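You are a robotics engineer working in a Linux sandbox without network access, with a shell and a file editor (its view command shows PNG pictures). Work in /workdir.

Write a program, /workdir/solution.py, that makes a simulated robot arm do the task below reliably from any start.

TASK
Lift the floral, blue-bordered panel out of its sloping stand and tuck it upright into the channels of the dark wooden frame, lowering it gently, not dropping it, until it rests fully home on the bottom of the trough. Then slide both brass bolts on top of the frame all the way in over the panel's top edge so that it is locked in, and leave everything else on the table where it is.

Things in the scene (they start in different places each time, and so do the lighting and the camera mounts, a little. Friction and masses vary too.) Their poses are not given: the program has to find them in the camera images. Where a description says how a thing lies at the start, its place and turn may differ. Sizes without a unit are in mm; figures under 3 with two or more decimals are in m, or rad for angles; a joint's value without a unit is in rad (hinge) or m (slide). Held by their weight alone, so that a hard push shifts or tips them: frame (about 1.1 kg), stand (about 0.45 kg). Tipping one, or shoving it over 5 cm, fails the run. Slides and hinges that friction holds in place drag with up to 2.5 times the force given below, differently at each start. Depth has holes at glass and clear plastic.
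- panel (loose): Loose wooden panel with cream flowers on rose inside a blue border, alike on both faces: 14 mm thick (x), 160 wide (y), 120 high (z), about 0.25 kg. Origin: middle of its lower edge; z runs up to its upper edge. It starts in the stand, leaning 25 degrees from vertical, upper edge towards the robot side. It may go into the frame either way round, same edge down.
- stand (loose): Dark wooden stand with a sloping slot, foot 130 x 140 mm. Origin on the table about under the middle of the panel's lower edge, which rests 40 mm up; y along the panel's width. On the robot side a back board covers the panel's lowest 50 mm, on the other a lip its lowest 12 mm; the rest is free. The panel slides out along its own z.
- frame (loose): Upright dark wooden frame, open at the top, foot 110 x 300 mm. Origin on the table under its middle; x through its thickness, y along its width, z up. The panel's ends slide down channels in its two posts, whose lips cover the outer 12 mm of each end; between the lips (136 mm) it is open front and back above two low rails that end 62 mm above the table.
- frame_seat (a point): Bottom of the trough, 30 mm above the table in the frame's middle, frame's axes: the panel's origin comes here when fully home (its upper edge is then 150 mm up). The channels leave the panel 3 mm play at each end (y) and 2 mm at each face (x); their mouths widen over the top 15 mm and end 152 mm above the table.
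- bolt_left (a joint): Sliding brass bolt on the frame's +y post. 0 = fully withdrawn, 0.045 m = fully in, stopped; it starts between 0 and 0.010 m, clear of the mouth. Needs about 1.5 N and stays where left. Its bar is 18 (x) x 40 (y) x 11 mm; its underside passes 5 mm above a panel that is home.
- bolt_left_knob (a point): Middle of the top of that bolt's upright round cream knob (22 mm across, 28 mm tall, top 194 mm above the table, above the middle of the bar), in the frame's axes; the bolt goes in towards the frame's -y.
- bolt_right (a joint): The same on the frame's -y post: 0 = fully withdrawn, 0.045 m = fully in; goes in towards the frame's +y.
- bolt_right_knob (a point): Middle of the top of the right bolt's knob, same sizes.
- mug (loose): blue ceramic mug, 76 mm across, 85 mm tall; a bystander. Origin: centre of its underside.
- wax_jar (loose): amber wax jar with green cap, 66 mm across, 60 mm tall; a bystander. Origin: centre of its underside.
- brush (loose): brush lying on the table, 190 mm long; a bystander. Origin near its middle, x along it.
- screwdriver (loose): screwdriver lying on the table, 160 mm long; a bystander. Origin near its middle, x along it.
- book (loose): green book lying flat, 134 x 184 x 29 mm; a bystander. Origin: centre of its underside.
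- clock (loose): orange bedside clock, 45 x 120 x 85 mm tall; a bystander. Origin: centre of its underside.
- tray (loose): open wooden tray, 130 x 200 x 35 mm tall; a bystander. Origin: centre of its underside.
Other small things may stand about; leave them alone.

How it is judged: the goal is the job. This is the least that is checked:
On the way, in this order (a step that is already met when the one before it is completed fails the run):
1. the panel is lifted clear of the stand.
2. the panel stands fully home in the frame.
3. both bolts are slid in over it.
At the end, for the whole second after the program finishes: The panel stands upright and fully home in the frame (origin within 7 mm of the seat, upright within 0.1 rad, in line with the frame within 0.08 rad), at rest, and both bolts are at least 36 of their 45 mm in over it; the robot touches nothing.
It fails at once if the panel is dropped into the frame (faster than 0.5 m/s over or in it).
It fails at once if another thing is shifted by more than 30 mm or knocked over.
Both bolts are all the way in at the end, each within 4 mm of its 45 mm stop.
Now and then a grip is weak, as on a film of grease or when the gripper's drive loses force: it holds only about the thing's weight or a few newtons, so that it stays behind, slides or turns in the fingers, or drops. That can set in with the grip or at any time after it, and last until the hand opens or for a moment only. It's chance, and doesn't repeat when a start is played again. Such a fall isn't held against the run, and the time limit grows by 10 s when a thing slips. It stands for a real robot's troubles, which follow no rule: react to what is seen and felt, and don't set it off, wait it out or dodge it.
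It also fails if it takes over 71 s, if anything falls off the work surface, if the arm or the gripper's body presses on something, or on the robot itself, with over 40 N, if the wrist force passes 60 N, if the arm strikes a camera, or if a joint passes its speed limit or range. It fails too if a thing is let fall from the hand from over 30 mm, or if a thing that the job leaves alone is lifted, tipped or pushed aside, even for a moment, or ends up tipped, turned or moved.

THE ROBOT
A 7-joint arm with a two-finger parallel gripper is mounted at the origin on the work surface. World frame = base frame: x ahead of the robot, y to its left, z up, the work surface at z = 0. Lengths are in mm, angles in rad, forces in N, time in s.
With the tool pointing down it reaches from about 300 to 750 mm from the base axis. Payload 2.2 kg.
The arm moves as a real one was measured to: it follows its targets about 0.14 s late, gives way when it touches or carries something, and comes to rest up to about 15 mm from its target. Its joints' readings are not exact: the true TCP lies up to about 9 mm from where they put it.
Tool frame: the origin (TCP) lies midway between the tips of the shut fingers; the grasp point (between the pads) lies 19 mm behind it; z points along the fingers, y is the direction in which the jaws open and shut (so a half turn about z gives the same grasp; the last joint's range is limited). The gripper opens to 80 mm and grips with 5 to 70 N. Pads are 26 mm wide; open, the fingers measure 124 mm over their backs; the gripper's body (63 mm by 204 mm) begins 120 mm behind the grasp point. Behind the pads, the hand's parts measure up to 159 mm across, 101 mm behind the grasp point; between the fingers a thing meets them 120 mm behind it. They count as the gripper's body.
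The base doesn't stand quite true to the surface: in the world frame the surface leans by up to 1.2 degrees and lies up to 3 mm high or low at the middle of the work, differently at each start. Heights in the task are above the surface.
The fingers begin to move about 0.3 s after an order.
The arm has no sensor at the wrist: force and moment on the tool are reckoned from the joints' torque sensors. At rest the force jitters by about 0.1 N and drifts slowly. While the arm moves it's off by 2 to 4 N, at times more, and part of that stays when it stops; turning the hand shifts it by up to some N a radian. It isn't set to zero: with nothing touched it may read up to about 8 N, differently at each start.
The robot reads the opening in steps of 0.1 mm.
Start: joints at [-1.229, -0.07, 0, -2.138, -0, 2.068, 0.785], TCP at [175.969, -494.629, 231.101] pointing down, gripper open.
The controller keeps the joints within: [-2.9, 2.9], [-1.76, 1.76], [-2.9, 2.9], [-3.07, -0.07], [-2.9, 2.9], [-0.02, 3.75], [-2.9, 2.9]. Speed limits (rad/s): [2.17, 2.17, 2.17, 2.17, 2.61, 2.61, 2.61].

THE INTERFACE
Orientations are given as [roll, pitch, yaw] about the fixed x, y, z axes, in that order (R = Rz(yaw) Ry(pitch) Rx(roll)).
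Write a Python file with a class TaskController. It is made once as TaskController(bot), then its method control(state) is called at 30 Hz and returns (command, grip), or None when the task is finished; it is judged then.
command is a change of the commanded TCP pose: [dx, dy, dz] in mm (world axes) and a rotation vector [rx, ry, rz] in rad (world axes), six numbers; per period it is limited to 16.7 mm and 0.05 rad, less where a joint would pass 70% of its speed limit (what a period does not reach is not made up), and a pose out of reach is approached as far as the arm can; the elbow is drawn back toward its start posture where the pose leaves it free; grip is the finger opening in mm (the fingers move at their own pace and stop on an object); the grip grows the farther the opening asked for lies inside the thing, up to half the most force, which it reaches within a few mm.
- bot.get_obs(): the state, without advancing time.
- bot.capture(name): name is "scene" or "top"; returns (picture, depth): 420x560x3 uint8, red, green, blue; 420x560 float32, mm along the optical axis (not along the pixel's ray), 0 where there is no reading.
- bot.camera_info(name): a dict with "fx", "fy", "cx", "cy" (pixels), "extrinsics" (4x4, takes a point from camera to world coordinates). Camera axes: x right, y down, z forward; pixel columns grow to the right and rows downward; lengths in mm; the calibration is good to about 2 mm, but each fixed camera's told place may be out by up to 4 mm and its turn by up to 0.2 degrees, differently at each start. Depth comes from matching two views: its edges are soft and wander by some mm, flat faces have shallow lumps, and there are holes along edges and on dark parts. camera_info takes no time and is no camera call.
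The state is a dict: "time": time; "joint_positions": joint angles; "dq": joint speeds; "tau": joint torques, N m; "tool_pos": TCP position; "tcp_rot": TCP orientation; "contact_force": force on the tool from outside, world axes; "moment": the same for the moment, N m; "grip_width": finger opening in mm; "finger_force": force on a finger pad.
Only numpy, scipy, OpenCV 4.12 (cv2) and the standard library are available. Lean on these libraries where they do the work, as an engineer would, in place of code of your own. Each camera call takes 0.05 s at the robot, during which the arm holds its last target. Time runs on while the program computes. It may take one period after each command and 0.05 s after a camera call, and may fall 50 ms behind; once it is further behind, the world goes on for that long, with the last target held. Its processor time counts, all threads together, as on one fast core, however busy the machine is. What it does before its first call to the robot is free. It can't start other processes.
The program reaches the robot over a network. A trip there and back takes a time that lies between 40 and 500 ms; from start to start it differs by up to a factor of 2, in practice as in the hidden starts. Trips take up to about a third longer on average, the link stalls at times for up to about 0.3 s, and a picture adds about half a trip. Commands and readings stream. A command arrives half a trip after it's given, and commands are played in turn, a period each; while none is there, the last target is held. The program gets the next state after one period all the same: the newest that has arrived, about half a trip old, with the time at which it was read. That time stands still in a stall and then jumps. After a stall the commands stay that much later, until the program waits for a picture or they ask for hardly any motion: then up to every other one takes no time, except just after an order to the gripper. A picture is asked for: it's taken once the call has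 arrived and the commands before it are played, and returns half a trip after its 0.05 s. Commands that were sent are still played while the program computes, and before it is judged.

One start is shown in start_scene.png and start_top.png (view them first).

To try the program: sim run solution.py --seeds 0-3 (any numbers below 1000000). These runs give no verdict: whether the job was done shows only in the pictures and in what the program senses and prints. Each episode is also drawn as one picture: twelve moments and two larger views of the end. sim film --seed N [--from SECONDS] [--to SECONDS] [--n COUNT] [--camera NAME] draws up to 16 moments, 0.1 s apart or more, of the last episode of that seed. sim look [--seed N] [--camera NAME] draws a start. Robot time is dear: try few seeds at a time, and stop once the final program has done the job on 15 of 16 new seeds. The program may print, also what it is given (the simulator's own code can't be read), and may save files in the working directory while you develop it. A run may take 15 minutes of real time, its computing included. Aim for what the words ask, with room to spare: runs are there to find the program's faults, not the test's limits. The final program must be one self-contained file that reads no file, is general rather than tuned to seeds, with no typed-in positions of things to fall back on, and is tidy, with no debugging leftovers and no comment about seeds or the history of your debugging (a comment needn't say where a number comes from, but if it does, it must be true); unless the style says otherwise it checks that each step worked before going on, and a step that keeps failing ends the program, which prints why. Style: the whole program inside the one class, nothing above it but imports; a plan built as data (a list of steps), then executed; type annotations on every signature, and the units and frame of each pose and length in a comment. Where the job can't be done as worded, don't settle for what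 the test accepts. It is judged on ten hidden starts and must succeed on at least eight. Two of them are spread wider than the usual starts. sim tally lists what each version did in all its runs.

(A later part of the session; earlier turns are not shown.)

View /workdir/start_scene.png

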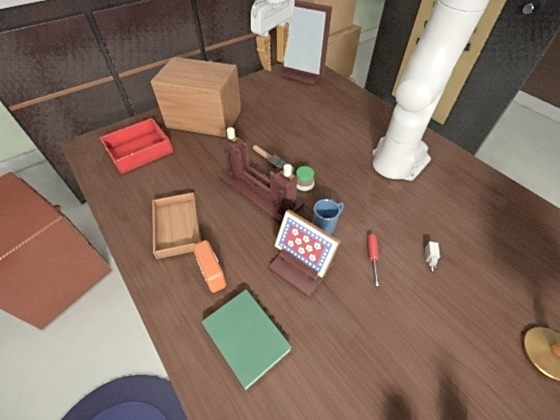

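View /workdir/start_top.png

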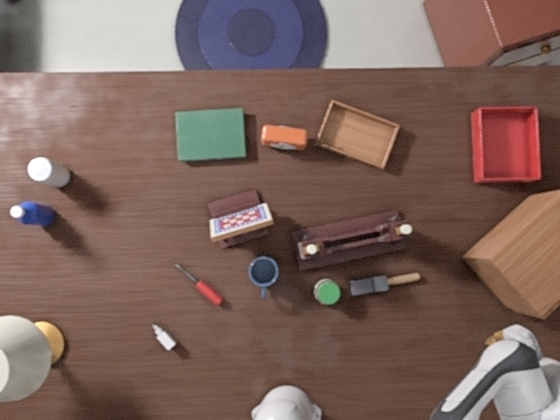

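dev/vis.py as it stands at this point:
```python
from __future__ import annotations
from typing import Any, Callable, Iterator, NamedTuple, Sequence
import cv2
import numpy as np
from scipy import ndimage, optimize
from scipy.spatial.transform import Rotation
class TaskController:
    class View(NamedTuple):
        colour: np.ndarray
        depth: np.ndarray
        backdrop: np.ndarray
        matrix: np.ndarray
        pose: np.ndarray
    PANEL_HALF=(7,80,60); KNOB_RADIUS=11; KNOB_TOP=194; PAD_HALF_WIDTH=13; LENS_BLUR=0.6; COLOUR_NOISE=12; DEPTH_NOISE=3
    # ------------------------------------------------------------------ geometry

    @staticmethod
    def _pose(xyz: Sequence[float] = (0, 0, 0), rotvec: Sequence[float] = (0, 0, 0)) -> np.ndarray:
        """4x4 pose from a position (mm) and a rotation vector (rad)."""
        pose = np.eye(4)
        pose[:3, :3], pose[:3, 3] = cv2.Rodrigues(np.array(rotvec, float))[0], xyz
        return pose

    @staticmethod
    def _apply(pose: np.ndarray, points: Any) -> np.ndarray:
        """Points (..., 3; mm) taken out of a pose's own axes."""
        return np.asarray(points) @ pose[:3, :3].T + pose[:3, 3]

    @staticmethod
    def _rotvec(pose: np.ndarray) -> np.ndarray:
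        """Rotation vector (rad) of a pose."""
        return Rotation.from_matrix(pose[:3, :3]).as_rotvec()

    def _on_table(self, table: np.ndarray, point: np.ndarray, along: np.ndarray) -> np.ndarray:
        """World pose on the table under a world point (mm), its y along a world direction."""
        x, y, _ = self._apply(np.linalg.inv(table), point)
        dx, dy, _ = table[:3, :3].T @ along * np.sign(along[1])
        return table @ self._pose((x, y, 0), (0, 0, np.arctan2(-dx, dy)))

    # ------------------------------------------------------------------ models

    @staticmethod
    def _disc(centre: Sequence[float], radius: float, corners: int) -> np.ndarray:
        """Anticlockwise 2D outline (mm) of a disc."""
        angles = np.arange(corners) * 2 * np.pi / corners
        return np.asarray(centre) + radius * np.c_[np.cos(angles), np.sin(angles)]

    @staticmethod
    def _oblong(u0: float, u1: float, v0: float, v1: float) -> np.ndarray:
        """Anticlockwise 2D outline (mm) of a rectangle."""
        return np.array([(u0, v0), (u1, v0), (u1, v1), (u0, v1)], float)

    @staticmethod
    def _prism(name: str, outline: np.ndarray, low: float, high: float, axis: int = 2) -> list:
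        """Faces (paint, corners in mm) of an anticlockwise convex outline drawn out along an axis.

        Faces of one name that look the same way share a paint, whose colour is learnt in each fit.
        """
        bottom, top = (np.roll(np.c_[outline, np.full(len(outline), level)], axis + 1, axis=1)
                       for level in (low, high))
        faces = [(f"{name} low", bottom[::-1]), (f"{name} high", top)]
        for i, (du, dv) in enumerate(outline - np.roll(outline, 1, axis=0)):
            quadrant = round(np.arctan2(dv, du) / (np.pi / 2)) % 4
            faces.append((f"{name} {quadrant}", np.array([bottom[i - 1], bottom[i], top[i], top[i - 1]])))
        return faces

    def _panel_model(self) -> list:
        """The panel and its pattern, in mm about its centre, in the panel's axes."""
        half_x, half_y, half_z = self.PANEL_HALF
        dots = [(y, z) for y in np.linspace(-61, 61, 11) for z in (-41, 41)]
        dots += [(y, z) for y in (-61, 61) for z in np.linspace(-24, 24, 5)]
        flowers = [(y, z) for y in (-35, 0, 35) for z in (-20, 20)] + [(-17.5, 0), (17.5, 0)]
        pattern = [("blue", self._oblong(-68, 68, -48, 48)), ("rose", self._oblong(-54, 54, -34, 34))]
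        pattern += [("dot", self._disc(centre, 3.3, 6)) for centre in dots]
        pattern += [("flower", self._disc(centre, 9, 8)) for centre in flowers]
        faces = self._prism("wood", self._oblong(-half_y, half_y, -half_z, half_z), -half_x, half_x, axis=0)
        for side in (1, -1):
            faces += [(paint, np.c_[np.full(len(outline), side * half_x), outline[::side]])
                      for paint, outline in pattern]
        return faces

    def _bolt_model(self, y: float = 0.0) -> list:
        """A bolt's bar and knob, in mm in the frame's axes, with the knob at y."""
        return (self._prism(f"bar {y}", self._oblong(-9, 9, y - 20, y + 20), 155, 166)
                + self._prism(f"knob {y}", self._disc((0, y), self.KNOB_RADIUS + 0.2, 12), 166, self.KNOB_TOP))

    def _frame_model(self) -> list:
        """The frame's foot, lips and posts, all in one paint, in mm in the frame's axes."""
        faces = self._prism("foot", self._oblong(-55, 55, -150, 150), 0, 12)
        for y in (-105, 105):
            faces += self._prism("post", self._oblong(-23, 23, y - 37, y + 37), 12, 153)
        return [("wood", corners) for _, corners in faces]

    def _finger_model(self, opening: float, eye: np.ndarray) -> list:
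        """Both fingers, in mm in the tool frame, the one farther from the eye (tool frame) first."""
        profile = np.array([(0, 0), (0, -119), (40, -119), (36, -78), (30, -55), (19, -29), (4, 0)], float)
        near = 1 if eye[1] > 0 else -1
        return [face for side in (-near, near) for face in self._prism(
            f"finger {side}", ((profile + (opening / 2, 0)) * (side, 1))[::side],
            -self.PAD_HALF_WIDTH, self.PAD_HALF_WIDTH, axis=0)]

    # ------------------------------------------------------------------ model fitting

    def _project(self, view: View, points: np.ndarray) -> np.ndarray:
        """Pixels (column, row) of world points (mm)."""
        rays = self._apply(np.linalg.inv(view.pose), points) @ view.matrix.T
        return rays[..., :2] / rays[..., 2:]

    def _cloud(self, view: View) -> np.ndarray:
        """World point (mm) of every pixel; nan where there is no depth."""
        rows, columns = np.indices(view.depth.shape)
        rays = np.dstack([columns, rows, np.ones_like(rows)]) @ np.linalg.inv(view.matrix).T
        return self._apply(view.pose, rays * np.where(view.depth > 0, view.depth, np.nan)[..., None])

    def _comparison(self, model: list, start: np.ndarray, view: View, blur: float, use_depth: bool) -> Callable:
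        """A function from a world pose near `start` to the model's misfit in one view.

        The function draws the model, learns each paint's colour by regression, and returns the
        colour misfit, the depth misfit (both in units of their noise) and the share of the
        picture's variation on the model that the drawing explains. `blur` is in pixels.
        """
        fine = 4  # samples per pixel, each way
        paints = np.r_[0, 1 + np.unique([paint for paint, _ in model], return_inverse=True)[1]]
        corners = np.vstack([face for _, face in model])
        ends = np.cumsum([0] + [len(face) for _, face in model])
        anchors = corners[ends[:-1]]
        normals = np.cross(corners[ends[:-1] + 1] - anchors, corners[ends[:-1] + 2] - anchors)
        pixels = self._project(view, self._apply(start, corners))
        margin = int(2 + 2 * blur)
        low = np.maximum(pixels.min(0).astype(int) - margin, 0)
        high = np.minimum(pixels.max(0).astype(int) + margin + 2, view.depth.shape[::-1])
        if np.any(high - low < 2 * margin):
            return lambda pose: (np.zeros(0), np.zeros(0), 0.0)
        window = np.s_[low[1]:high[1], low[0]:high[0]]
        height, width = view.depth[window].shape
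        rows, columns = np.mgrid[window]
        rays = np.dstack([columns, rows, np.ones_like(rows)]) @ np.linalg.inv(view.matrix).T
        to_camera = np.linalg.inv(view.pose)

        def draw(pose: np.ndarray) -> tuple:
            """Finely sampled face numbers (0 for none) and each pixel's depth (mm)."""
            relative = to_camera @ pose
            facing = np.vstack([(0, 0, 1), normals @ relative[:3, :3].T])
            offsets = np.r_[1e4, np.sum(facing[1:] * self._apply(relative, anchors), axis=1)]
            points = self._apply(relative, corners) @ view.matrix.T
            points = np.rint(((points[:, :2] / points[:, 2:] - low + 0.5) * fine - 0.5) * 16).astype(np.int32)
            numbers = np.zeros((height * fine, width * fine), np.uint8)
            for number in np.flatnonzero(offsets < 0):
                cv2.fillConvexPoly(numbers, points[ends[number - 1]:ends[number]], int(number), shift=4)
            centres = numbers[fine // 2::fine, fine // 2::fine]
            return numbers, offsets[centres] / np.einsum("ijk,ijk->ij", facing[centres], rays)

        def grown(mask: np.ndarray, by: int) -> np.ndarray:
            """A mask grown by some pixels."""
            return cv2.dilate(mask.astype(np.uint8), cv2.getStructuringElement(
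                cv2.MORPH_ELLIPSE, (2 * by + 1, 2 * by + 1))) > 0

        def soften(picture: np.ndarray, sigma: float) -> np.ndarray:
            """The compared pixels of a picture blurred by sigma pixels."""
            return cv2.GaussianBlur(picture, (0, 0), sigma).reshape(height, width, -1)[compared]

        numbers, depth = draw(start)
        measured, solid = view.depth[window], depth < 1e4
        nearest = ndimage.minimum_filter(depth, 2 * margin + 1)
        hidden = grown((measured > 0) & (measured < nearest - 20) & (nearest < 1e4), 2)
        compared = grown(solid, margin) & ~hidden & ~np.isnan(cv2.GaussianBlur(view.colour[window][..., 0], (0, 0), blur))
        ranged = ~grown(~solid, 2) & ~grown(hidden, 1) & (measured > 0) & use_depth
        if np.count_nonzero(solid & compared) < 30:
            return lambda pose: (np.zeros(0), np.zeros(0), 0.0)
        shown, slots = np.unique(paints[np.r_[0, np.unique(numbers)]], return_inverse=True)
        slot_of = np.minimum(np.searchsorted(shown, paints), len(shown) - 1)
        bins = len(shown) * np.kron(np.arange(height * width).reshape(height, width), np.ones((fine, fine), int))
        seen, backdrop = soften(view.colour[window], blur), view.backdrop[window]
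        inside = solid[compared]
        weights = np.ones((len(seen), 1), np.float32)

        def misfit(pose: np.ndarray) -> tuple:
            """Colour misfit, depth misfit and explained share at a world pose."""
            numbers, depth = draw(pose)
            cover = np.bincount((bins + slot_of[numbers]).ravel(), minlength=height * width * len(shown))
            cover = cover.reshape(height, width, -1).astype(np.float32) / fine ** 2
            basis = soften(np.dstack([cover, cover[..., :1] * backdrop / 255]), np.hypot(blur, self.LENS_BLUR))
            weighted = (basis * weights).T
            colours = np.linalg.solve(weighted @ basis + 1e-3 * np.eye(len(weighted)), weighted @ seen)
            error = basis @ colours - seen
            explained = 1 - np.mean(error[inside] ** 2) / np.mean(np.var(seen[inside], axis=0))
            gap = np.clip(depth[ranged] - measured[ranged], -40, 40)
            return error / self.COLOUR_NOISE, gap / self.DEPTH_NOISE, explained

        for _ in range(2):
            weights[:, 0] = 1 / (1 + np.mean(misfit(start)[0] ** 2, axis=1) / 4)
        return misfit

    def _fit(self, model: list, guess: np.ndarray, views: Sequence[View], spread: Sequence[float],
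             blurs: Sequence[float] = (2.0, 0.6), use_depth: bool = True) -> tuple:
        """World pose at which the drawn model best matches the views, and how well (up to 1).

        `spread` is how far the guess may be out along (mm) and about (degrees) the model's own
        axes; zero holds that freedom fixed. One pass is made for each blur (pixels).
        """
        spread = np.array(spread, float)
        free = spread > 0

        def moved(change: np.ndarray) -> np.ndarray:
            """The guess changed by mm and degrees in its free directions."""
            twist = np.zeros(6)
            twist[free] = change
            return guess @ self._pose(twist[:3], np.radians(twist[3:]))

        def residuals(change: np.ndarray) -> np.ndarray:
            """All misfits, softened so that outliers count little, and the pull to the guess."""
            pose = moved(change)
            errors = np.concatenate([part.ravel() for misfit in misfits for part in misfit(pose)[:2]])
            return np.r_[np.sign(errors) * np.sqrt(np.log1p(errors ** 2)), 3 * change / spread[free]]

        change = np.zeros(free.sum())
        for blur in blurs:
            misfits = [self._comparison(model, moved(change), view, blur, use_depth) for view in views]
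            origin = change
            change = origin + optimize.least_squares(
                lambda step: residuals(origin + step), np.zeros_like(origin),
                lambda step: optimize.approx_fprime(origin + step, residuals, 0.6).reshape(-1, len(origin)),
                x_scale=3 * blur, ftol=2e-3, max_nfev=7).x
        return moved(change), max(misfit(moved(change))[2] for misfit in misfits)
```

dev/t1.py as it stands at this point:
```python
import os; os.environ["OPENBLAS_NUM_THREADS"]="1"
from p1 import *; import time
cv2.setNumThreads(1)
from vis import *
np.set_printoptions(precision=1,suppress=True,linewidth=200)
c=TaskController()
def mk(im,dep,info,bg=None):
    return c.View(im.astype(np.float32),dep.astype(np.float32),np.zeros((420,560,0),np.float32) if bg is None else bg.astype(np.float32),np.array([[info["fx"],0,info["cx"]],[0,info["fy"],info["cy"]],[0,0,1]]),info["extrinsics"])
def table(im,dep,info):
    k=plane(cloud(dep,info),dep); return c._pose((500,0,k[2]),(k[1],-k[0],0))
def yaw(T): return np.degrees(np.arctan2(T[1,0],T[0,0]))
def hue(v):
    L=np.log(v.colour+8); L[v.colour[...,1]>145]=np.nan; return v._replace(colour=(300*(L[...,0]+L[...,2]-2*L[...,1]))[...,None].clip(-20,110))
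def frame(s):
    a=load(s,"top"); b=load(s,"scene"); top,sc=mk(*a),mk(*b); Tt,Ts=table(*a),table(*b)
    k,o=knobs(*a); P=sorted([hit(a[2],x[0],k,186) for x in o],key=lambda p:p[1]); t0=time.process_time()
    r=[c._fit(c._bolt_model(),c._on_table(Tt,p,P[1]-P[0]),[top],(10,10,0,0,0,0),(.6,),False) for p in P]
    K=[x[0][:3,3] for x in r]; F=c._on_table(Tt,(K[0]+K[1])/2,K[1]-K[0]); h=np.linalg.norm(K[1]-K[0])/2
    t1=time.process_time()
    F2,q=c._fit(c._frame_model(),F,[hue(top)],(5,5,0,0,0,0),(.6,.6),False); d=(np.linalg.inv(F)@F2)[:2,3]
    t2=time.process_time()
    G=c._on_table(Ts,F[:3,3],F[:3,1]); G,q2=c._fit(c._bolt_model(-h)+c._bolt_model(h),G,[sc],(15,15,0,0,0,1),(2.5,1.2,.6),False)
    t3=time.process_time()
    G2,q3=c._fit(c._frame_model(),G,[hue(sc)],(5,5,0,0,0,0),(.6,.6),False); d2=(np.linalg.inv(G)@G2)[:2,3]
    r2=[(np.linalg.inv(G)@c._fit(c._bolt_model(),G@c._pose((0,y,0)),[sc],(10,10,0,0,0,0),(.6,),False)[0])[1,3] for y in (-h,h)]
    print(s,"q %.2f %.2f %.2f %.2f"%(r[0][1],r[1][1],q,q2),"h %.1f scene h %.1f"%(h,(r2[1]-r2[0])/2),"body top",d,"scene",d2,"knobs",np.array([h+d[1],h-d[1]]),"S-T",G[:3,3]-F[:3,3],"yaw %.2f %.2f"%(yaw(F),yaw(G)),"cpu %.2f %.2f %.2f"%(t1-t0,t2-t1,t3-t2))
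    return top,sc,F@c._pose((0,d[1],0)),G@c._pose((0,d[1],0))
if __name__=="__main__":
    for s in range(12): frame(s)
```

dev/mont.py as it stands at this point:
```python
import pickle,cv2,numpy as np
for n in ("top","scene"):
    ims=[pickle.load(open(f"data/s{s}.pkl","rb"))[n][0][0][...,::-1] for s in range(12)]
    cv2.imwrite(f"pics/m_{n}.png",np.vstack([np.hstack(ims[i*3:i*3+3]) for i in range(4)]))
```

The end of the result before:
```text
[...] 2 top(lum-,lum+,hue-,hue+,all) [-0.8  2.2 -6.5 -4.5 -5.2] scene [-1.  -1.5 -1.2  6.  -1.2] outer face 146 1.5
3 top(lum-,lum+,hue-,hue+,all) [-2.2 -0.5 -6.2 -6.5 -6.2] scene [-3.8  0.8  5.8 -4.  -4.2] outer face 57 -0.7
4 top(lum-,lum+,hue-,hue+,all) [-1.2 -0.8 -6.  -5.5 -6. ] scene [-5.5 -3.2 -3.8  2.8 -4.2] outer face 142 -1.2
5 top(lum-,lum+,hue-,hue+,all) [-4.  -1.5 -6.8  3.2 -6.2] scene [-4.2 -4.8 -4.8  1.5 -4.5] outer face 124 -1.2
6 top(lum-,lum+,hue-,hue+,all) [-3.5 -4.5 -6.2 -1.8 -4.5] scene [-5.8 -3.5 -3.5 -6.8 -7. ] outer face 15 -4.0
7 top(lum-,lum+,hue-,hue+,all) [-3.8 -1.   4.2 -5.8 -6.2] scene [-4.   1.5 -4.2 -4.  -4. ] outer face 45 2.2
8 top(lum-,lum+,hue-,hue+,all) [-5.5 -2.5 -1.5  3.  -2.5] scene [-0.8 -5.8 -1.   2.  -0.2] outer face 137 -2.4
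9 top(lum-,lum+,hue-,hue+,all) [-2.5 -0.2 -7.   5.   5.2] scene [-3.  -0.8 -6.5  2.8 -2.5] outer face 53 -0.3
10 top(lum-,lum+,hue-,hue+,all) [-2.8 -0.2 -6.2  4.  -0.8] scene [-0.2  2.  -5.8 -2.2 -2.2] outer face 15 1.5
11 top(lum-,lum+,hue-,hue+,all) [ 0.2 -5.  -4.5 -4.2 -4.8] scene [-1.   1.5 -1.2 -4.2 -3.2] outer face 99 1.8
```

```bash
cd /workdir; python3 - <<'E'
s=open("dev/vision.txt").read()
a=s.index("    def _frame_model"); b=s.index("    def _finger_model"); s=s[:a]+s[b:]
a=s.index("    def _comparison"); b=s.index("    def _fit(")
s=s[:a]+'''    @staticmethod
    def _grown(mask: np.ndarray, by: int) -> np.ndarray:
        """A mask grown by some pixels."""
        kernel = cv2.getStructuringElement(cv2.MORPH_ELLIPSE, (2 * by + 1, 2 * by + 1))
        return cv2.dilate(mask.astype(np.uint8), kernel) > 0

    def _comparison(self, model: list, start: np.ndarray, view: View, blur: float) -> Callable | None:
        """A function from a world pose near `start` to the model's misfit in one view; None if unseen.

        The function draws the model, learns each paint's colour by regression, and returns the
        misfits in colour and depth (in units of their noise) and the share of the picture's
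        variation on the model that the drawing explains. `blur` is in pixels.
        """
        fine = 4  # samples per pixel, each way
        paints = np.r_[0, 1 + np.unique([paint for paint, _ in model], return_inverse=True)[1]]
        corners = np.vstack([face for _, face in model])
        ends = np.cumsum([0] + [len(face) for _, face in model])
        anchors = corners[ends[:-1]]
        normals = np.cross(corners[ends[:-1] + 1] - anchors, corners[ends[:-1] + 2] - anchors)
        pixels = self._project(view, self._apply(start, corners))
        margin = int(2 + 2 * blur)
        low = np.maximum(pixels.min(0).astype(int) - margin, 0)
        high = np.minimum(pixels.max(0).astype(int) + margin + 2, view.depth.shape[::-1])
        if np.any(high - low < 2 * margin):
            return None
        window = np.s_[low[1]:high[1], low[0]:high[0]]
        rays, measured, to_camera = view.rays[window], view.depth[window], np.linalg.inv(view.pose)
        height, width = measured.shape

        def draw(pose: np.ndarray) -> tuple:
            """Finely sampled face numbers (0 for none), and each face's plane n, c: depth = c / (n . ray)."""
            relative = to_camera @ pose
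            facing = np.vstack([(0, 0, 1), normals @ relative[:3, :3].T])
            offsets = np.r_[np.inf, np.sum(facing[1:] * self._apply(relative, anchors), axis=1)]
            points = self._apply(relative, corners) @ view.matrix.T
            points = (points[:, :2] / points[:, 2:] - low + 0.5) * fine - 0.5
            points = np.rint(16 * points).astype(np.int32)
            numbers = np.zeros((height * fine, width * fine), np.uint8)
            for number in np.flatnonzero(offsets < 0):
                cv2.fillConvexPoly(numbers, points[ends[number - 1]:ends[number]], int(number), shift=4)
            return numbers, facing, offsets

        def soften(picture: np.ndarray, sigma: float) -> np.ndarray:
            """The compared pixels of a picture blurred by sigma pixels."""
            return cv2.GaussianBlur(picture, (0, 0), sigma)[compared]

        numbers, facing, offsets = draw(start)
        face = numbers[fine // 2::fine, fine // 2::fine]
        depth, solid = offsets[face] / np.sum(facing[face] * rays, axis=2), face > 0
        nearest = ndimage.minimum_filter(depth, 2 * margin + 1)
        hidden = self._grown((measured > 0) & (measured < nearest - 20) & np.isfinite(nearest), 2)
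        compared = self._grown(solid, margin) & ~hidden
        inside = solid[compared]
        if np.count_nonzero(inside) < 30:
            return None
        # Depth is trusted only away from outlines and steps, where the camera smears it.
        smooth = ndimage.maximum_filter(depth, 5) < ndimage.minimum_filter(depth, 5) + 45
        ranged = smooth & ~self._grown(hidden, 1) & (measured > 0)
        shown = np.unique(paints[np.r_[0, np.unique(numbers)]])
        slots = np.minimum(np.searchsorted(shown, paints), len(shown) - 1)
        bins = len(shown) * np.arange(height * width).reshape(height, width).repeat(fine, 0).repeat(fine, 1)
        seen, backdrop = soften(view.colour[window], blur), view.backdrop[window] / 255
        weights = np.ones((len(seen), 1), np.float32)

        def misfit(pose: np.ndarray) -> tuple:
            """Colour misfit, depth misfit and explained share at a world pose."""
            numbers, facing, offsets = draw(pose)
            cover = np.bincount((bins + slots[numbers]).ravel(), minlength=height * width * len(shown))
            cover = cover.reshape(height, width, -1).astype(np.float32) / fine ** 2
            basis = soften(np.dstack([cover, cover[..., :1] * backdrop]), np.hypot(blur, self.LENS_BLUR))
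            weighted = (basis * weights).T
            colours = np.linalg.solve(weighted @ basis + 1e-3 * np.eye(len(weighted)), weighted @ seen)
            error = basis @ colours - seen
            explained = 1 - np.mean(error[inside] ** 2) / np.mean(np.var(seen[inside], axis=0) + 1)
            gap = offsets[face[ranged]] / np.sum(facing[face[ranged]] * rays[ranged], axis=1) - measured[ranged]
            return error / self.COLOUR_NOISE, gap / self.DEPTH_NOISE, explained

        for _ in range(2):
            weights[:, 0] = 1 / (1 + np.mean(misfit(start)[0] ** 2, axis=1) / 4)
        return misfit

    def _fit(self, model: list, guess: np.ndarray, views: Sequence[View], spread: Sequence[float],
             blurs: Sequence[float] = (2.0, 0.6), depth_weight: float = 1.0) -> tuple:
        """World pose at which the drawn model best matches the views, and how well (up to 1).

        `spread` is how far the guess may be out along (mm) and about (degrees) the model's own
        axes; zero holds that freedom fixed. One pass is made for each blur (pixels).
        """
        spread = np.array(spread, float)
        free = spread > 0

        def moved(change: np.ndarray) -> np.ndarray:
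            """The guess changed by mm and degrees in its free directions."""
            twist = np.zeros(6)
            twist[free] = change
            return guess @ self._pose(twist[:3], np.radians(twist[3:]))

        def errors(step: np.ndarray) -> np.ndarray:
            """All misfits, and the pull towards the guess, a step away from the present estimate."""
            parts = [misfit(moved(change + step)) for misfit in misfits]
            return np.concatenate([np.r_[colour.ravel(), depth_weight * depth] for colour, depth, _ in parts]
                                  + [(change + step) / spread[free]])

        def slopes(step: np.ndarray) -> np.ndarray:
            """Jacobian of the errors, by differences wide enough to span the drawing's samples."""
            return np.transpose([errors(step + d) - errors(step - d) for d in 0.5 * np.eye(len(step))])

        change = np.zeros(free.sum())
        for blur in blurs:
            misfits = [self._comparison(model, moved(change), view, blur) for view in views]
            misfits = [misfit for misfit in misfits if misfit]
            if not misfits:
                return guess, 0.0
            change = change + optimize.least_squares(
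                errors, np.zeros_like(change), slopes, loss="soft_l1", x_scale=3 * blur, ftol=3e-3, max_nfev=6).x
        return moved(change), max(misfit(moved(change))[2] for misfit in misfits)

'''
a=s.index('        rows, columns = np.indices(view.depth.shape)'); b=s.index('        return self._apply(view.pose, rays')
s=s[:a]+s[b:].replace("view.pose, rays *","view.pose, view.rays *",1)
open("dev/vision.txt","w").write(s)
E
cat > dev/head.txt <<'E'
from __future__ import annotations

from collections import Counter, deque
from typing import Any, Callable, Generator, NamedTuple, Sequence

import cv2
import numpy as np
from scipy import ndimage, optimize
from scipy.spatial.transform import Rotation


class TaskController:
    """Moves the panel from its stand into the frame and shoots both bolts over it.

    Lengths are in mm, angles in rad, forces in N and times in s unless a comment says otherwise.
    Poses are 4x4 matrices. "World" means the base frame as the scene camera sees it: the top
    camera and the arm's own readings are each shifted to agree with that camera, so that their
    calibration errors drop out. The panel's pose is that of its centre, in the panel's axes.
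    """

    class View(NamedTuple):
        """One look through a camera."""
        colour: np.ndarray    # rows x columns x RGB
        depth: np.ndarray     # mm along the optical axis, 0 where there is none
        backdrop: np.ndarray  # colour at the start, standing in for what lies behind a moved thing
        rays: np.ndarray      # each pixel's ray at unit depth, camera axes
        matrix: np.ndarray    # camera matrix, pixels
        pose: np.ndarray      # camera to world, mm

    class Step(NamedTuple):
        """One entry of the plan. Its action yields commands and may return a step's name to skip to."""
        name: str
        action: Callable
        retry_from: str
        arguments: tuple = ()

    class StepFailed(Exception):
        """A step's check did not pass."""

    class PanelLost(StepFailed):
        """The panel is no longer between the fingers."""

    # The things, each in its own axes (mm); heights are above the table.
    PANEL_HALF = (7.0, 80.0, 60.0)
    STAND_LEAN = np.radians(25)
    STAND_HEIGHT = 40.0      # of the panel's lower edge in the stand
    SEAT_HEIGHT = 30.0
    MOUTH_TOP = 152.0
    MOUTH_BOTTOM = 137.0
    FOOT_HALF_LENGTH = 150.0
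    KNOB_RADIUS = 11.0
    KNOB_TOP = 194.0
    KNOB_OUT = 120.0         # |y| of a knob in the frame's axes with its bolt withdrawn
    BOLT_TRAVEL = 45.0
    BOLT_START_RANGE = 10.0

    # The hand (mm, tool frame).
    PAD_HALF_WIDTH = 13.0
    PAD_SETBACK = 19.0       # grasp point behind the TCP
    WRIST_LEVER = 230.0      # from the TCP back to the point about which the moment is given
    OPEN = 50.0              # opening round the panel
    FORK = 6.0               # opening at which the two fingers cradle a knob
    GRIP_DEPTH = 55.0        # fingertips below the panel's upper edge
    TOOL_DOWN = np.array([[0, -1, 0, 0], [-1, 0, 0, 0], [0, 0, -1, 0], [0, 0, 0, 1.0]])  # z down, jaws along x

    # Heights above the table (mm).
    TRAVEL_HEIGHT = 265.0    # fingertips, empty hand
    CARRY_HEIGHT = 222.0     # panel's lower edge, clear of the knobs
    INSPECT_HEIGHT = 200.0   # panel's lower edge, over the frame
    ENTRY_HEIGHT = 170.0     # panel's lower edge, just over the mouths
    OVER_KNOBS = 214.0       # fingertips
    PUSH_HEIGHT = 177.0      # fingertips, beside a knob and above its bar

    # Control.
    RATE = 30.0              # Hz
    LAG = 9                  # periods from a command to the reading that shows it
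    TRIM_GAIN = 2.0          # 1/s, integral action against sag and joint friction
    ATTEMPTS = 3

    # Vision.
    LENS_BLUR = 0.6          # pixels
    COLOUR_NOISE = 10.0      # grey levels
    DEPTH_NOISE = 2.5        # mm
    GOOD_MATCH = 0.55        # share of the picture that a model must explain
    GOOD_VIEW = np.radians(24)  # least angle between the line of sight and a face that is to be measured

    def __init__(self, bot: Any) -> None:
        self.bot = bot
        self.panel_model = self._panel_model()
        self.plan = [
            self.Step("find the frame", self._find_frame, "find the frame"),
            self.Step("find the panel", self._find_panel, "find the panel"),
            self.Step("reach for the panel", self._reach, "reach for the panel"),
            self.Step("grip the panel", self._grip, "find the panel"),
            self.Step("draw the panel out", self._draw_out, "find the panel"),
            self.Step("carry the panel", self._carry, "find the panel"),
            self.Step("line the panel up", self._line_up, "line the panel up"),
            self.Step("lower the panel", self._lower, "line the panel up"),
            self.Step("let go", self._let_go, "find the panel"),
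            self.Step("shoot the left bolt", self._shoot_bolt, "check the lock", (1,)),
            self.Step("shoot the right bolt", self._shoot_bolt, "check the lock", (-1,)),
            self.Step("check the lock", self._check_lock, "shoot the left bolt"),
        ]
        self.state = bot.get_obs()
        self.fresh = 0.0                  # s by which the newest state is later than the one before
        self.backdrops: dict = {}
        self.top_shift = np.zeros(3)      # mm, world: added to the top camera's told place
        self.arm_shift = np.zeros(3)      # mm, world: added to the TCP's reading
        self.table = self.frame = self.panel = np.eye(4)  # world poses, mm, set by the first steps
        self.in_hand = np.eye(4)          # the panel's pose in the tool frame, mm
        self.knobs: dict = {}             # side (+1 left, -1 right) -> the knob's |y| in the frame's axes, mm
        self.holding = False
        self.opening = 80.0               # mm
        self.sent = self._reading()       # commanded TCP pose as the arm counts it, mm
        self.wanted = deque([self.sent] * (self.LAG + 4), self.LAG + 4)  # recent wanted readings, newest last
        self.trim = np.zeros(6)           # mm and rad, world axes: command minus wanted reading
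        self.commands = self._execute()

    def control(self, state: dict) -> tuple | None:
        """Next TCP change (mm and rad, world axes) and opening (mm), or None when finished."""
        self.fresh = min(state["time"] - self.state["time"], 2 / self.RATE)
        self.state = state
        command = next(self.commands, None)
        return None if command is None else (command, self.opening)

    def _execute(self) -> Generator:
        """Work through the plan; after a failed check go back, and stop if a step keeps failing."""
        names = [step.name for step in self.plan]
        failures: Counter = Counter()
        index = 0
        while index < len(self.plan):
            step = self.plan[index]
            try:
                following = yield from step.action(*step.arguments)
            except self.StepFailed as failure:
                failures[step.name] += 1
                print(f"{self.state['time']:.1f} s: could not {step.name}: {failure}")
                if failures[step.name] >= self.ATTEMPTS:
                    print("Stopping: this step keeps failing.")
                    return
                following = "find the panel" if isinstance(failure, self.PanelLost) else step.retry_from
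            index = names.index(following) if following else index + 1
        print(f"{self.state['time']:.1f} s: the panel is home and both bolts are in.")

E
cat > dev/steps.txt <<'E'
    # ------------------------------------------------------------------ steps

    def _find_frame(self) -> Generator:
        """Find the table, the frame and its knobs, and bring the two cameras into agreement."""
        self.top_shift, self.backdrops = np.zeros(3), {}
        top, scene = self._look("top", 2), self._look("scene", 2)
        top_table, self.table = self._see_table(top), self._see_table(scene)
        between, half_gap = self._see_knobs(top, top_table, 2 * self.KNOB_OUT - self.BOLT_START_RANGE)
        off_centre = self._see_foot(top, between, half_gap)
        seen, match = self._fit(
            self._bolt_model(-half_gap) + self._bolt_model(half_gap),
            self._on_table(self.table, between[:3, 3], between[:3, 1]),
            [scene], (15, 15, 0, 0, 0, 1), (2.5, 1.2, 0.6), depth_weight=0)
        if match < self.GOOD_MATCH:
            raise self.StepFailed("the scene camera does not show the knobs where the top camera does")
        self.top_shift = seen[:3, 3] - between[:3, 3]
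        self.frame = self._on_table(self.table, self._apply(seen, (0, off_centre, 0)), seen[:3, 1] + between[:3, 1])
        self.knobs = {side: half_gap - side * off_centre for side in (1, -1)}
        self.backdrops = {"top": top.colour, "scene": scene.colour}
        yield from ()

    def _find_panel(self) -> Generator:
        """Find the panel in its stand; after a slip it may instead have gone home in the frame."""
        self.holding, self.opening = False, self.OPEN
        retrying = self._hand()[0, 3] > 250
        if retrying:
            yield from self._stand_back()
        views = [self._look(name)._replace(backdrop=np.zeros((420, 560, 0), np.float32)) for name in ("top", "scene")]
        if retrying and self._is_home(views):
            return "shoot the left bolt"
        fits = [self._fit(self.panel_model, guess, views, (10, 10, 3, 1, 1, 5)) for guess in self._see_ridges(views[0])]
        self.panel, match = max(fits, key=lambda fit: fit[1], default=(self.panel, 0.0))
        if match < self.GOOD_MATCH:
            raise self.StepFailed("it is not standing in the stand or the frame; a panel lying flat is too wide to grip")

    def _reach(self) -> Generator:
        """Bring the open fingers just above the panel's upper edge and see where they really are."""
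        above = self._grasp_pose(-15)
        yield from self._rise(self.TRAVEL_HEIGHT)
        yield from self._move(self._raised(above, self.TRAVEL_HEIGHT - 25), speed=420, about_base=True)
        yield from self._move(above, speed=160)
        yield from self._settle(2.5, 0.8)
        view, hand = self._look("scene"), self._hand()
        model = self._finger_model(self.state["grip_width"], self._apply(np.linalg.inv(hand), view.pose[:3, 3]))
        seen, match = self._fit(model, hand, [view], (10, 10, 10, 0, 0, 0), (3.0, 1.5, 0.6))
        shift = self.arm_shift + seen[:3, 3] - hand[:3, 3]
        if np.linalg.norm(shift) > 24:
            raise self.StepFailed("the fingers are not seen where the arm says they are")
        self.arm_shift = shift

    def _grip(self) -> Generator:
        """Slide the fingers down over the panel's faces and shut them."""
        yield from self._move(self._grasp_pose(0), speed=80)
        yield from self._move(self._grasp_pose(self.GRIP_DEPTH), speed=70)
        yield from self._settle(1.2, 1.5)
        yield from self._set_opening(0)
        if abs(self.state["grip_width"] - 2 * self.PANEL_HALF[0]) > 4:
            raise self.StepFailed(f"the fingers shut to {self.state['grip_width']:.1f} mm")
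        self.holding = True
        self.in_hand = np.linalg.inv(self._hand()) @ self.panel

    def _draw_out(self) -> Generator:
        """Slide the panel up past the stand's lip and see that it comes along; if not, set it back."""
        gripped = self._hand()
        yield from self._move(self._aim() @ self._pose((0, 0, -32)), speed=60, trimmed=False)
        yield from self._wait(0.3)
        views, hand = [self._look("scene"), self._look("top")], self._hand()
        seen, match = self._search_panel(hand @ self.in_hand, views, range(0, 31, 10), (0,))
        slide = (np.linalg.inv(seen) @ hand @ self.in_hand)[2, 3]
        if slide > 6 or match < self.GOOD_MATCH:
            yield from self._move(gripped @ self._pose((0, 0, -np.clip(slide, 0, 25))), speed=60, trimmed=False)
            yield from self._wait(0.3)
            raise self.StepFailed(f"it slid {slide:.0f} mm in the fingers")
        self.in_hand = np.linalg.inv(hand) @ seen

    def _carry(self) -> Generator:
        """Lift the panel clear, turning it upright, and take it over the frame."""
        panel = self._aim() @ self.in_hand
        upright = self._on_table(self.table, self._aim()[:3, 3], panel[:3, 1])
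        yield from self._move(self._holding_pose(upright, self.CARRY_HEIGHT), speed=200)
        yield from self._move(self._holding_pose(self._facing_camera(), self.CARRY_HEIGHT), speed=300)

    def _line_up(self) -> Generator:
        """Measure the held panel against the frame and bring it square over the mouths."""
        yield from self._move(self._holding_pose(self._facing_camera(), self.INSPECT_HEIGHT), speed=80)
        yield from self._wait(0.4)
        self._see_held_panel()
        for _ in range(self.ATTEMPTS):
            yield from self._move(self._holding_pose(self.frame, self.ENTRY_HEIGHT), speed=60)
            yield from self._settle(1.2, 1.5)
            self._see_held_panel()
            corners = self._lower_corners()
            if np.all(np.abs(corners[:, 0]) < 3) and abs(corners[:, 1].mean()) < 3 and np.ptp(corners[:, 2]) < 4:
                return
        raise self.StepFailed("it does not come to rest over the channels")

    def _lower(self) -> Generator:
        """Lower the panel until the hand feels it stop; lift it again if that is short of the seat."""
        def edge() -> float:
            """Height (mm) of the panel's lower edge above the table."""
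            return self._lower_corners()[:, 2].mean()

        lifts = deque(maxlen=6)
        free_lift = []

        def stopped() -> bool:
            """Whether something has taken the panel's weight and a little more."""
            lifts.append(self.state["contact_force"][2])
            if len(free_lift) < 15:
                free_lift.append(lifts[-1])
            return np.mean(lifts) - np.mean(free_lift) > 6

        yield from self._move(self._holding_pose(self.frame, self.MOUTH_BOTTOM - 10), speed=30, until=stopped)
        if not stopped():
            yield from self._move(self._holding_pose(self.frame, self.SEAT_HEIGHT + 12), speed=70,
                                  trimmed=False, until=stopped)
        if not stopped():
            yield from self._move(self._holding_pose(self.frame, self.SEAT_HEIGHT - 25), speed=30,
                                  trimmed=False, until=stopped)
        yield from self._wait(0.2)
        short = edge() - self.SEAT_HEIGHT
        if short > 7:
            yield from self._move(self._holding_pose(self.frame, self.ENTRY_HEIGHT + 10), speed=70, trimmed=False)
            raise self.StepFailed(f"it stopped {short:.0f} mm above the seat")

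    def _let_go(self) -> Generator:
        """Ease off, open the fingers, rise clear and see that the panel stands home."""
        self.holding = False
        height = self._apply(np.linalg.inv(self.table), self._hand()[:3, 3])[2]
        yield from self._move(self._raised(self._aim(), height - 5), speed=60, trimmed=False)
        yield from self._set_opening(34)
        yield from self._move(self._pushing_pose(0, self.OVER_KNOBS), speed=200)
        yield from self._wait(0.2)
        if not self._is_home([self._look("scene"), self._look("top")]):
            raise self.StepFailed("the panel is not seen home in the frame")

    def _shoot_bolt(self, side: int) -> Generator:
        """Push one bolt's knob in with the side of the fingers until its stop is felt (side +1: left)."""
        reach = self.KNOB_RADIUS + self.PAD_HALF_WIDTH  # mm from a knob's axis to the TCP that touches it
        start, end = self.knobs[side] + reach + 13, self.KNOB_OUT - self.BOLT_TRAVEL + reach
        self.opening = self.FORK
        yield from self._rise(self.OVER_KNOBS)
        yield from self._move(self._pushing_pose(side * start, self.OVER_KNOBS), speed=300)
        yield from self._move(self._pushing_pose(side * start, self.PUSH_HEIGHT), speed=90)
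        yield from self._settle(2.0, 1.0)

        def stopped() -> bool:
            return side * self._apply(np.linalg.inv(self.frame), self._hand()[:3, 3])[1] < end - 3

        yield from self._move(self._pushing_pose(side * (end - 22), self.PUSH_HEIGHT), speed=28, until=stopped)
        yield from self._move(self._pushing_pose(side * (end + 12), self.PUSH_HEIGHT), speed=90)

    def _check_lock(self) -> Generator:
        """Stand back and see that the panel is home and the knobs are as close as their stops allow."""
        yield from self._stand_back()
        top, closed = self._look("top", 2), self.KNOB_OUT - self.BOLT_TRAVEL
        between, half_gap = self._see_knobs(top, self.table, 2 * closed, slack=2 * self.BOLT_TRAVEL)
        centre = self._apply(np.linalg.inv(self.frame), between[:3, 3])[1]
        self.knobs = {side: half_gap + side * centre for side in (1, -1)}
        if not self._is_home([top, self._look("scene")]):
            raise self.PanelLost("the panel is not seen home in the frame")
        if 2 * (half_gap - closed) > 2.5:
            raise self.StepFailed(f"the bolts are together {2 * (half_gap - closed):.1f} mm short of their stops")

    # ------------------------------------------------------------------ poses for the hand

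    def _grasp_pose(self, depth: float) -> np.ndarray:
        """World TCP pose astride the panel, the tips `depth` mm below its upper edge."""
        return self.panel @ self._pose((0, 0, self.PANEL_HALF[2] - depth)) @ self.TOOL_DOWN

    def _holding_pose(self, spot: np.ndarray, height: float) -> np.ndarray:
        """World TCP pose that holds the panel upright, its lower edge `height` mm over a world pose."""
        return spot @ self._pose((0, 0, height + self.PANEL_HALF[2])) @ np.linalg.inv(self.in_hand)

    def _pushing_pose(self, y: float, height: float) -> np.ndarray:
        """World TCP pose pointing down at (0, y, height), mm in the frame's axes."""
        return self.frame @ self._pose((0, y, height)) @ self.TOOL_DOWN

    def _raised(self, pose: np.ndarray, height: float) -> np.ndarray:
        """A world pose moved straight up or down to `height` mm above the table."""
        now = self._apply(np.linalg.inv(self.table), pose[:3, 3])[2]
        return self._pose(self.table[:3, 2] * (height - now)) @ pose

    def _view_angle(self, panel: np.ndarray) -> float:
        """Angle (rad) between the scene camera's line of sight and the far face of a panel at a world pose."""
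        eye = self._apply(np.linalg.inv(panel), self.bot.camera_info("scene")["extrinsics"][:3, 3])
        return np.arcsin(eye[0] / np.linalg.norm(eye))

    def _facing_camera(self) -> np.ndarray:
        """The frame's world pose, turned just enough for the scene camera to see a held panel's face."""
        for turn in np.radians(np.arange(0, 60, 2)):
            spot = self.frame @ self._pose(rotvec=(0, 0, turn))
            if self._view_angle(spot @ self._pose((0, 0, self.INSPECT_HEIGHT + self.PANEL_HALF[2]))) > self.GOOD_VIEW:
                break
        return spot

    def _lower_corners(self) -> np.ndarray:
        """The two ends of the held panel's lower edge, mm in the frame's axes."""
        _, half_y, half_z = self.PANEL_HALF
        return self._apply(np.linalg.inv(self.frame) @ self._hand() @ self.in_hand,
                           [(0, half_y, -half_z), (0, -half_y, -half_z)])

    # ------------------------------------------------------------------ motion

    def _reading(self) -> np.ndarray:
        """TCP pose (mm, base frame) as the arm's joints report it."""
        return self._pose(self.state["tool_pos"], Rotation.from_euler("xyz", self.state["tcp_rot"]).as_rotvec())

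    def _hand(self) -> np.ndarray:
        """World pose (mm) of the TCP."""
        return self._pose(self.arm_shift) @ self._reading()

    def _aim(self) -> np.ndarray:
        """World pose (mm) at which the TCP is wanted."""
        return self._pose(self.arm_shift) @ self.wanted[-1]

    def _difference(self, goal: np.ndarray, start: np.ndarray) -> np.ndarray:
        """Shift (mm) and turn (rad) from one pose to another, world axes."""
        return np.r_[goal[:3, 3] - start[:3, 3], self._rotvec(goal @ np.linalg.inv(start))]

    def _displaced(self, pose: np.ndarray, change: np.ndarray) -> np.ndarray:
        """A pose shifted (mm) and turned (rad) about its own origin, world axes."""
        result = self._pose(rotvec=change[3:]) @ pose
        result[:3, 3] = pose[:3, 3] + change[:3]
        return result

    def _tick(self, aim: np.ndarray, trimmed: bool) -> Generator:
        """Command one period towards a world pose (mm), trimming out the arm's error across its path."""
        if self.holding and self.state["grip_width"] < self.PANEL_HALF[0]:
            raise self.PanelLost("it has slipped out of the fingers")
        self.wanted.append(self._pose(-self.arm_shift) @ aim)
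        recent = self._difference(self.wanted[-1], self.wanted[0])
        travel = np.linalg.norm(recent[:3])
        if trimmed and travel < 45 and np.linalg.norm(recent[3:]) < 0.02:
            error = self._difference(self.wanted[-self.LAG], self._reading())
            if travel > 1.5:
                error[:3] -= recent[:3] * (recent[:3] @ error[:3]) / travel ** 2
            limit = np.repeat((25, 0.06), 3)
            self.trim = np.clip(self.trim + self.TRIM_GAIN * self.fresh * error, -limit, limit)
        target = self._displaced(self.wanted[-1], self.trim)
        command, self.sent = self._difference(target, self.sent), target
        yield command

    def _move(self, goal: np.ndarray, speed: float, trimmed: bool = True, about_base: bool = False,
              until: Callable = lambda: False) -> Generator:
        """Move to a world pose (mm) at up to `speed` mm/s, straight or in an arc about the base."""
        start = self._aim()
        swing = np.arctan2(goal[1, 3], goal[0, 3]) - np.arctan2(start[1, 3], start[0, 3]) if about_base else 0.0
        change = self._difference(self._pose(rotvec=(0, 0, -swing)) @ goal, start)
        length = np.hypot(np.linalg.norm(change[:3]), swing * np.hypot(*start[:2, 3]))
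        cruise = max(length / speed, np.linalg.norm(change[3:]) / 0.7)
        ramp = np.hanning(int(min(7 + speed / 25, 20)))  # eases the start and the stop
        pace = np.convolve(np.ones(int(cruise * self.RATE) + 1), ramp[1:-1])
        for share in np.cumsum(pace) / pace.sum():
            if until():
                return
            yield from self._tick(self._pose(rotvec=(0, 0, share * swing)) @ self._displaced(start, share * change),
                                  trimmed)

    def _wait(self, duration: float) -> Generator:
        """Hold the present command."""
        for _ in range(round(duration * self.RATE)):
            yield from self._tick(self._aim(), False)

    def _settle(self, tolerance: float, timeout: float) -> Generator:
        """Trim until the TCP is within `tolerance` mm of its aim, or for `timeout` s after the lag."""
        for period in range(self.LAG + round(timeout * self.RATE)):
            error = self._difference(self._aim(), self._hand())
            if period >= self.LAG and max(np.linalg.norm(error[:3]), 100 * np.linalg.norm(error[3:])) < tolerance:
                break
            yield from self._tick(self._aim(), True)
        yield from self._wait(0.2)

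    def _set_opening(self, opening: float) -> Generator:
        """Order an opening (mm) and wait until the fingers reach it or have come to rest on something."""
        self.opening = opening
        widths = deque(maxlen=5)
        for _ in range(round(2 * self.RATE)):
            yield from self._tick(self._aim(), False)
            if self.fresh > 0:
                widths.append(self.state["grip_width"])
            pressing = opening == 0 and self.state["finger_force"] > 0.5 and len(widths) == 5 and np.ptp(widths) < 0.3
            if pressing or abs(self.state["grip_width"] - opening) < 2:
                return

    def _rise(self, height: float) -> Generator:
        """Lift the fingertips to at least `height` mm above the table."""
        goal = self._raised(self._aim(), height)
        if goal[2, 3] > self._aim()[2, 3] + 2:
            yield from self._move(goal, speed=200)

    def _stand_back(self) -> Generator:
        """Withdraw the fingers along their length and take the hand up and out of the cameras' way."""
        yield from self._set_opening(self.opening)
        below = self.OVER_KNOBS - self._apply(np.linalg.inv(self.table), self._aim()[:3, 3])[2]
        if below > 2:
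            yield from self._move(self._aim() @ self._pose((0, 0, -min(below, 65))), speed=150)
        yield from self._rise(self.OVER_KNOBS + 15)
        bearing = np.arctan2(self._aim()[1, 3], self._aim()[0, 3])
        rest = self._pose(rotvec=(0, 0, bearing / 2)) @ self._pose((340, 0, self.TRAVEL_HEIGHT)) @ self.TOOL_DOWN
        yield from self._move(rest, speed=350)
        yield from self._wait(0.2)

    # ------------------------------------------------------------------ seeing

    def _look(self, name: str, count: int = 1) -> View:
        """The mean of some pictures from one camera; the arm's state is brought up to date with it."""
        colours, depths = zip(*[self.bot.capture(name) for _ in range(count)])
        self.state = self.bot.get_obs()
        info = self.bot.camera_info(name)
        matrix = np.array([[info["fx"], 0, info["cx"]], [0, info["fy"], info["cy"]], [0, 0, 1]])
        depth = np.sum(depths, axis=0) / np.maximum(np.count_nonzero(depths, axis=0), 1)
        rows, columns = np.indices(depth.shape)
        return self.View(
            colour=np.mean(colours, axis=0, dtype=np.float32), depth=depth,
            backdrop=self.backdrops.get(name, np.zeros(depth.shape + (0,), np.float32)),
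            rays=np.dstack([columns, rows, np.ones_like(rows)]) @ np.linalg.inv(matrix).T, matrix=matrix,
            pose=self._pose(self.top_shift * (name == "top")) @ info["extrinsics"])

    def _within_reach(self, points: np.ndarray) -> np.ndarray:
        """Which points (..., 3; mm, world or table axes) lie over the ground ahead that the arm can work on."""
        return (points[..., 0] > 280) & (np.hypot(points[..., 0], points[..., 1]) < 830)

    def _see_table(self, view: View) -> np.ndarray:
        """World pose (mm) of the table's surface under the base, z along its normal."""
        points = self._cloud(view)[::3, ::3]
        points = points[self._within_reach(points) & (np.abs(points[..., 1]) < 480) & (np.abs(points[..., 2]) < 35)]
        terms, flat = np.c_[points[:, :2], np.ones(len(points))], np.ones(len(points), bool)
        for band in (12, 8, 6, 5, 5):
            plane = np.linalg.lstsq(terms[flat], points[flat, 2], rcond=None)[0]
            flat = np.abs(terms @ plane - points[:, 2]) < band
        return self._pose((0, 0, plane[2]), (plane[1], -plane[0], 0))

    def _see_knobs(self, top: View, table: np.ndarray, gap: float, slack: float = 20.0) -> tuple:
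        """World pose on the table midway between the knobs, and half their distance (mm).

        They are the two bright spots at knob height that lie `gap` mm apart, give or take `slack`.
        """
        cloud = self._cloud(top)
        points = self._apply(np.linalg.inv(table), cloud)
        mask = (np.abs(points[..., 2] - self.KNOB_TOP + 4) < 18) & self._within_reach(points) & (top.colour.min(2) > 120)
        count, labels, stats, _ = cv2.connectedComponentsWithStats(mask.astype(np.uint8))
        spots = [cloud[labels == i].mean(0) for i in range(1, count) if 20 < stats[i, cv2.CC_STAT_AREA] < 220]
        pairs = [(a, b) for a in spots for b in spots if a[1] < b[1] and abs(np.linalg.norm(b - a) - gap) < slack]
        best, knobs = self.GOOD_MATCH, None
        for pair in pairs:
            fits = [self._fit(self._bolt_model(), self._on_table(table, spot, pair[1] - pair[0]), [top],
                              (10, 10, 0, 0, 0, 0), (1.0, 0.6), depth_weight=0) for spot in pair]
            match = min(match for _, match in fits)
            if match > best:
                best, knobs = match, [pose[:3, 3] for pose, _ in fits]
        if knobs is None:
            raise self.StepFailed("the top camera does not show the two knobs")
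        right, left = knobs
        return self._on_table(table, (right + left) / 2, left - right), np.linalg.norm(left - right) / 2

    def _see_foot(self, top: View, between: np.ndarray, half_gap: float) -> float:
        """The frame's middle as y (mm) from midway between the knobs, found from the ends of its foot."""
        half_range = self.BOLT_START_RANGE / 2
        limit = max(half_range - abs(half_gap + half_range - self.KNOB_OUT), 0) + 0.5
        shifts = np.arange(-10, 10.1, 0.25)
        brightness = np.log(top.colour + 8).mean(2)
        edges = np.zeros(len(shifts))
        for side in (1, -1):
            y, x = np.meshgrid(shifts + side * (self.FOOT_HALF_LENGTH + 1), np.r_[-52:-28, 29:53], indexing="ij")
            pixels = self._project(top, self._apply(between, np.dstack([x, y, np.full(x.shape, 8)])))
            strip = cv2.remap(brightness, pixels.astype(np.float32), None, cv2.INTER_CUBIC)
            edges += np.abs(ndimage.gaussian_filter(strip, (5, 3), order=(1, 0), mode="nearest")).clip(0, 0.02).mean(1)
        return shifts[np.argmax(edges * (np.abs(shifts) <= limit))]

    def _see_ridges(self, top: View) -> list:
        """World poses (mm) for a panel in a stand under each thin ridge of the right length and height."""
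        cloud = self._cloud(top)
        points = self._apply(np.linalg.inv(self.frame), cloud)
        on_frame = (np.abs(points[..., 0]) < 55) & (np.abs(points[..., 1]) < self.FOOT_HALF_LENGTH + 2)
        mask = (points[..., 2] > 112) & (points[..., 2] < 175) & self._within_reach(cloud) & ~on_frame
        count, labels, stats, _ = cv2.connectedComponentsWithStats(mask.astype(np.uint8))
        guesses = []
        for label in 1 + np.flatnonzero(stats[1:count, cv2.CC_STAT_AREA] > 150):
            ridge = cloud[labels == label]
            variances, axes = np.linalg.eigh(np.cov(ridge[:, :2].T))
            if variances[0] < 18 ** 2 and 35 ** 2 < variances[1] < 60 ** 2:
                under = self._on_table(self.table, ridge.mean(0), np.r_[axes[:, 1], 0])
                guesses.append(under @ self._pose((42, 0, self.STAND_HEIGHT), (0, -self.STAND_LEAN, 0))
                               @ self._pose((0, 0, self.PANEL_HALF[2])))
        return guesses

    def _search_panel(self, expected: np.ndarray, views: Sequence[View], slides: Sequence[float],
                      turns: Sequence[float]) -> tuple:
        """World pose and match of a held panel that may have slid (mm) or turned (degrees) in the fingers."""
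        spread = (8, 8, 8, 3, 1, 1)
        best = self._fit(self.panel_model, expected, views, spread)
        if best[1] > 0.75:
            return best
        pivot = self._pose((0, 0, self._apply(np.linalg.inv(self.in_hand), (0, 0, -self.PAD_SETBACK))[2]))
        guesses = [expected @ pivot @ self._pose(rotvec=(np.radians(turn), 0, 0)) @ np.linalg.inv(pivot)
                   @ self._pose((0, 0, -slide)) for slide in slides for turn in turns]
        misfits = [self._comparison(self.panel_model, guess, views[0], 2.0) for guess in guesses]
        matches = [misfit(guess)[2] if misfit else 0.0 for misfit, guess in zip(misfits, guesses)]
        other = self._fit(self.panel_model, guesses[np.argmax(matches)], views, spread)
        return max(best, other, key=lambda fit: fit[1])

    def _see_held_panel(self) -> None:
        """Bring the panel's pose in the hand, and the arm's shift across its faces, up to date."""
        view, hand = self._look("scene"), self._hand()
        seen, match = self._search_panel(hand @ self.in_hand, [view], range(0, 49, 12), range(-30, 31, 10))
        if match < self.GOOD_MATCH:
            raise self.StepFailed("the held panel is not seen")
        self.arm_shift = self.arm_shift + hand[:3, 1] * (hand[:3, 1] @ (seen[:3, 3] - hand[:3, 3]))
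        self.in_hand = np.linalg.inv(self._hand()) @ seen

    def _is_home(self, views: Sequence[View]) -> bool:
        """Whether the views show the panel standing on the frame's seat."""
        home = self.frame @ self._pose((0, 0, self.SEAT_HEIGHT + self.PANEL_HALF[2]))
        seen, match = self._fit(self.panel_model, home, views, (3, 3, 8, 0, 0, 0), (1.0, 0.6))
        return match > 0.3 and np.linalg.norm(seen[:3, 3] - home[:3, 3]) < 9

E
cat > dev/wrap.txt <<'E'

import pickle, time, os
np.set_printoptions(precision=1, suppress=True, linewidth=200)
Base = TaskController
class TaskController(Base):
    def __init__(s, bot):
        s.log=[]; s.fits=[]; s.cur=""; s.shots=[]
        Base.__init__(s, bot)
        def wrap(st):
            def act(*a):
                s.cur=st.name; print("%.1f > %s"%(s.state["time"],st.name))
                return (yield from st.action(*a))
            return st._replace(action=act)
        s.plan=[wrap(st) for st in s.plan]
    def tw(s,T): return np.r_[T[:3,3],np.degrees(s._rotvec(T))]
    def _look(s,name,count=1):
        v=Base._look(s,name,count); s.shots.append((s.cur,name,s.state["time"],v.colour.astype(np.uint8),v.depth.astype(np.float32),v.matrix,v.pose,s._hand(),s.in_hand,s.state["grip_width"])); return v
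    def _fit(s,model,guess,views,spread,*a,**k):
        t=time.process_time(); T,q=Base._fit(s,model,guess,views,spread,*a,**k)
        kind="panel" if model is s.panel_model else model[0][0][:3]
        s.fits.append((s.cur,kind,len(s.shots),len(views),guess,T,q))
        if kind!="bar": print("     fit",kind,"q %.2f"%q,s.tw(np.linalg.inv(guess)@T),"cpu %.2f"%(time.process_time()-t),("view %.0f"%np.degrees(s._view_angle(T))) if kind=="panel" else "")
        return T,q
    def _see_knobs(s,*a,**k):
        b,h=Base._see_knobs(s,*a,**k); print("     knobs half gap %.1f"%h, s.tw(np.linalg.inv(s.frame)@b)); return b,h
    def _see_foot(s,*a):
        d=Base._see_foot(s,*a); print("     foot",d); return d
    def _see_held_panel(s):
        Base._see_held_panel(s); print("     corners",s._lower_corners().ravel(),"shift",s.arm_shift,"inhand",s.tw(s.TOOL_DOWN@s.in_hand))
    def control(s,st):
        r=Base.control(s,st)
        s.log.append((dict(st),s.cur,s._aim(),s._hand(),s.trim.copy(),s.in_hand,s.opening))
        if r is None:
            key="%d_%d"%(round(s.frame[0,3]),round(s.frame[1,3])); print("saved",key)
            pickle.dump(dict(log=s.log,shots=s.shots,fits=s.fits,frame=s.frame,table=s.table,panel=s.panel),open("/workdir/data/r_%s.pkl"%key,"wb"))
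        return r
E
cat > dev/build.sh <<'E'
cd /workdir; cat dev/head.txt dev/steps.txt dev/vision.txt | sed -e :a -e '/^\n*$/{$d;N;ba' -e '}' > solution.py; cat solution.py dev/wrap.txt > dev/run.py
E
sh dev/build.sh
cat > dev/off.py <<'E'
import os; os.environ["OPENBLAS_NUM_THREADS"]="1"
import pickle,sys,itertools; from run import *
cv2.setNumThreads(1)
class Bot:
    def __init__(b,s): b.d=pickle.load(open(f"data/s{s}.pkl","rb")); b.n=0
    def get_obs(b): return dict(time=0,tool_pos=np.array([176,-494,231.]),tcp_rot=np.array([3.1416,0,-1.229]))
    def camera_info(b,n): return b.d[n+"_info"]
    def capture(b,n): b.n+=1; return b.d[n][b.n%3]
if __name__=="__main__":
  for s in range(12):
    print("seed",s); c=TaskController(Bot(s)); t=time.process_time(); list(c._find_frame()); t1=time.process_time(); list(c._find_panel()); print("   panel",c.tw(np.linalg.inv(c.table)@c.panel),"cpu %.2f %.2f"%(t1-t,time.process_time()-t1))
E
python3 dev/off.py
```

```text
seed 0
Traceback (most recent call last):
  File "/workdir/dev/off.py", line 11, in <module>
    print("seed",s); c=TaskController(Bot(s)); t=time.process_time(); list(c._find_frame()); t1=time.process_time(); list(c._find_panel()); print("   panel",c.tw(np.linalg.inv(c.table)@c.panel),"cpu %.2f %.2f"%(t1-t,time.process_time()-t1))
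                                                                      ~~~~^^^^^^^^^^^^^^^^^
  File "/workdir/dev/run.py", line 150, in _find_frame
    top, scene = self._look("top", 2), self._look("scene", 2)
                 ~~~~~~~~~~^^^^^^^^^^
  File "/workdir/dev/run.py", line 785, in _look
    v=Base._look(s,name,count); s.shots.append((s.cur,name,s.state["time"],v.colour.astype(np.uint8),v.depth.astype(np.float32),v.matrix,v.pose,s._hand(),s.in_hand,s.state["grip_width"])); return v
                                                                                                                                                                    ~~~~~~~^^^^^^^^^^^^^^
KeyError: 'grip_width'
```

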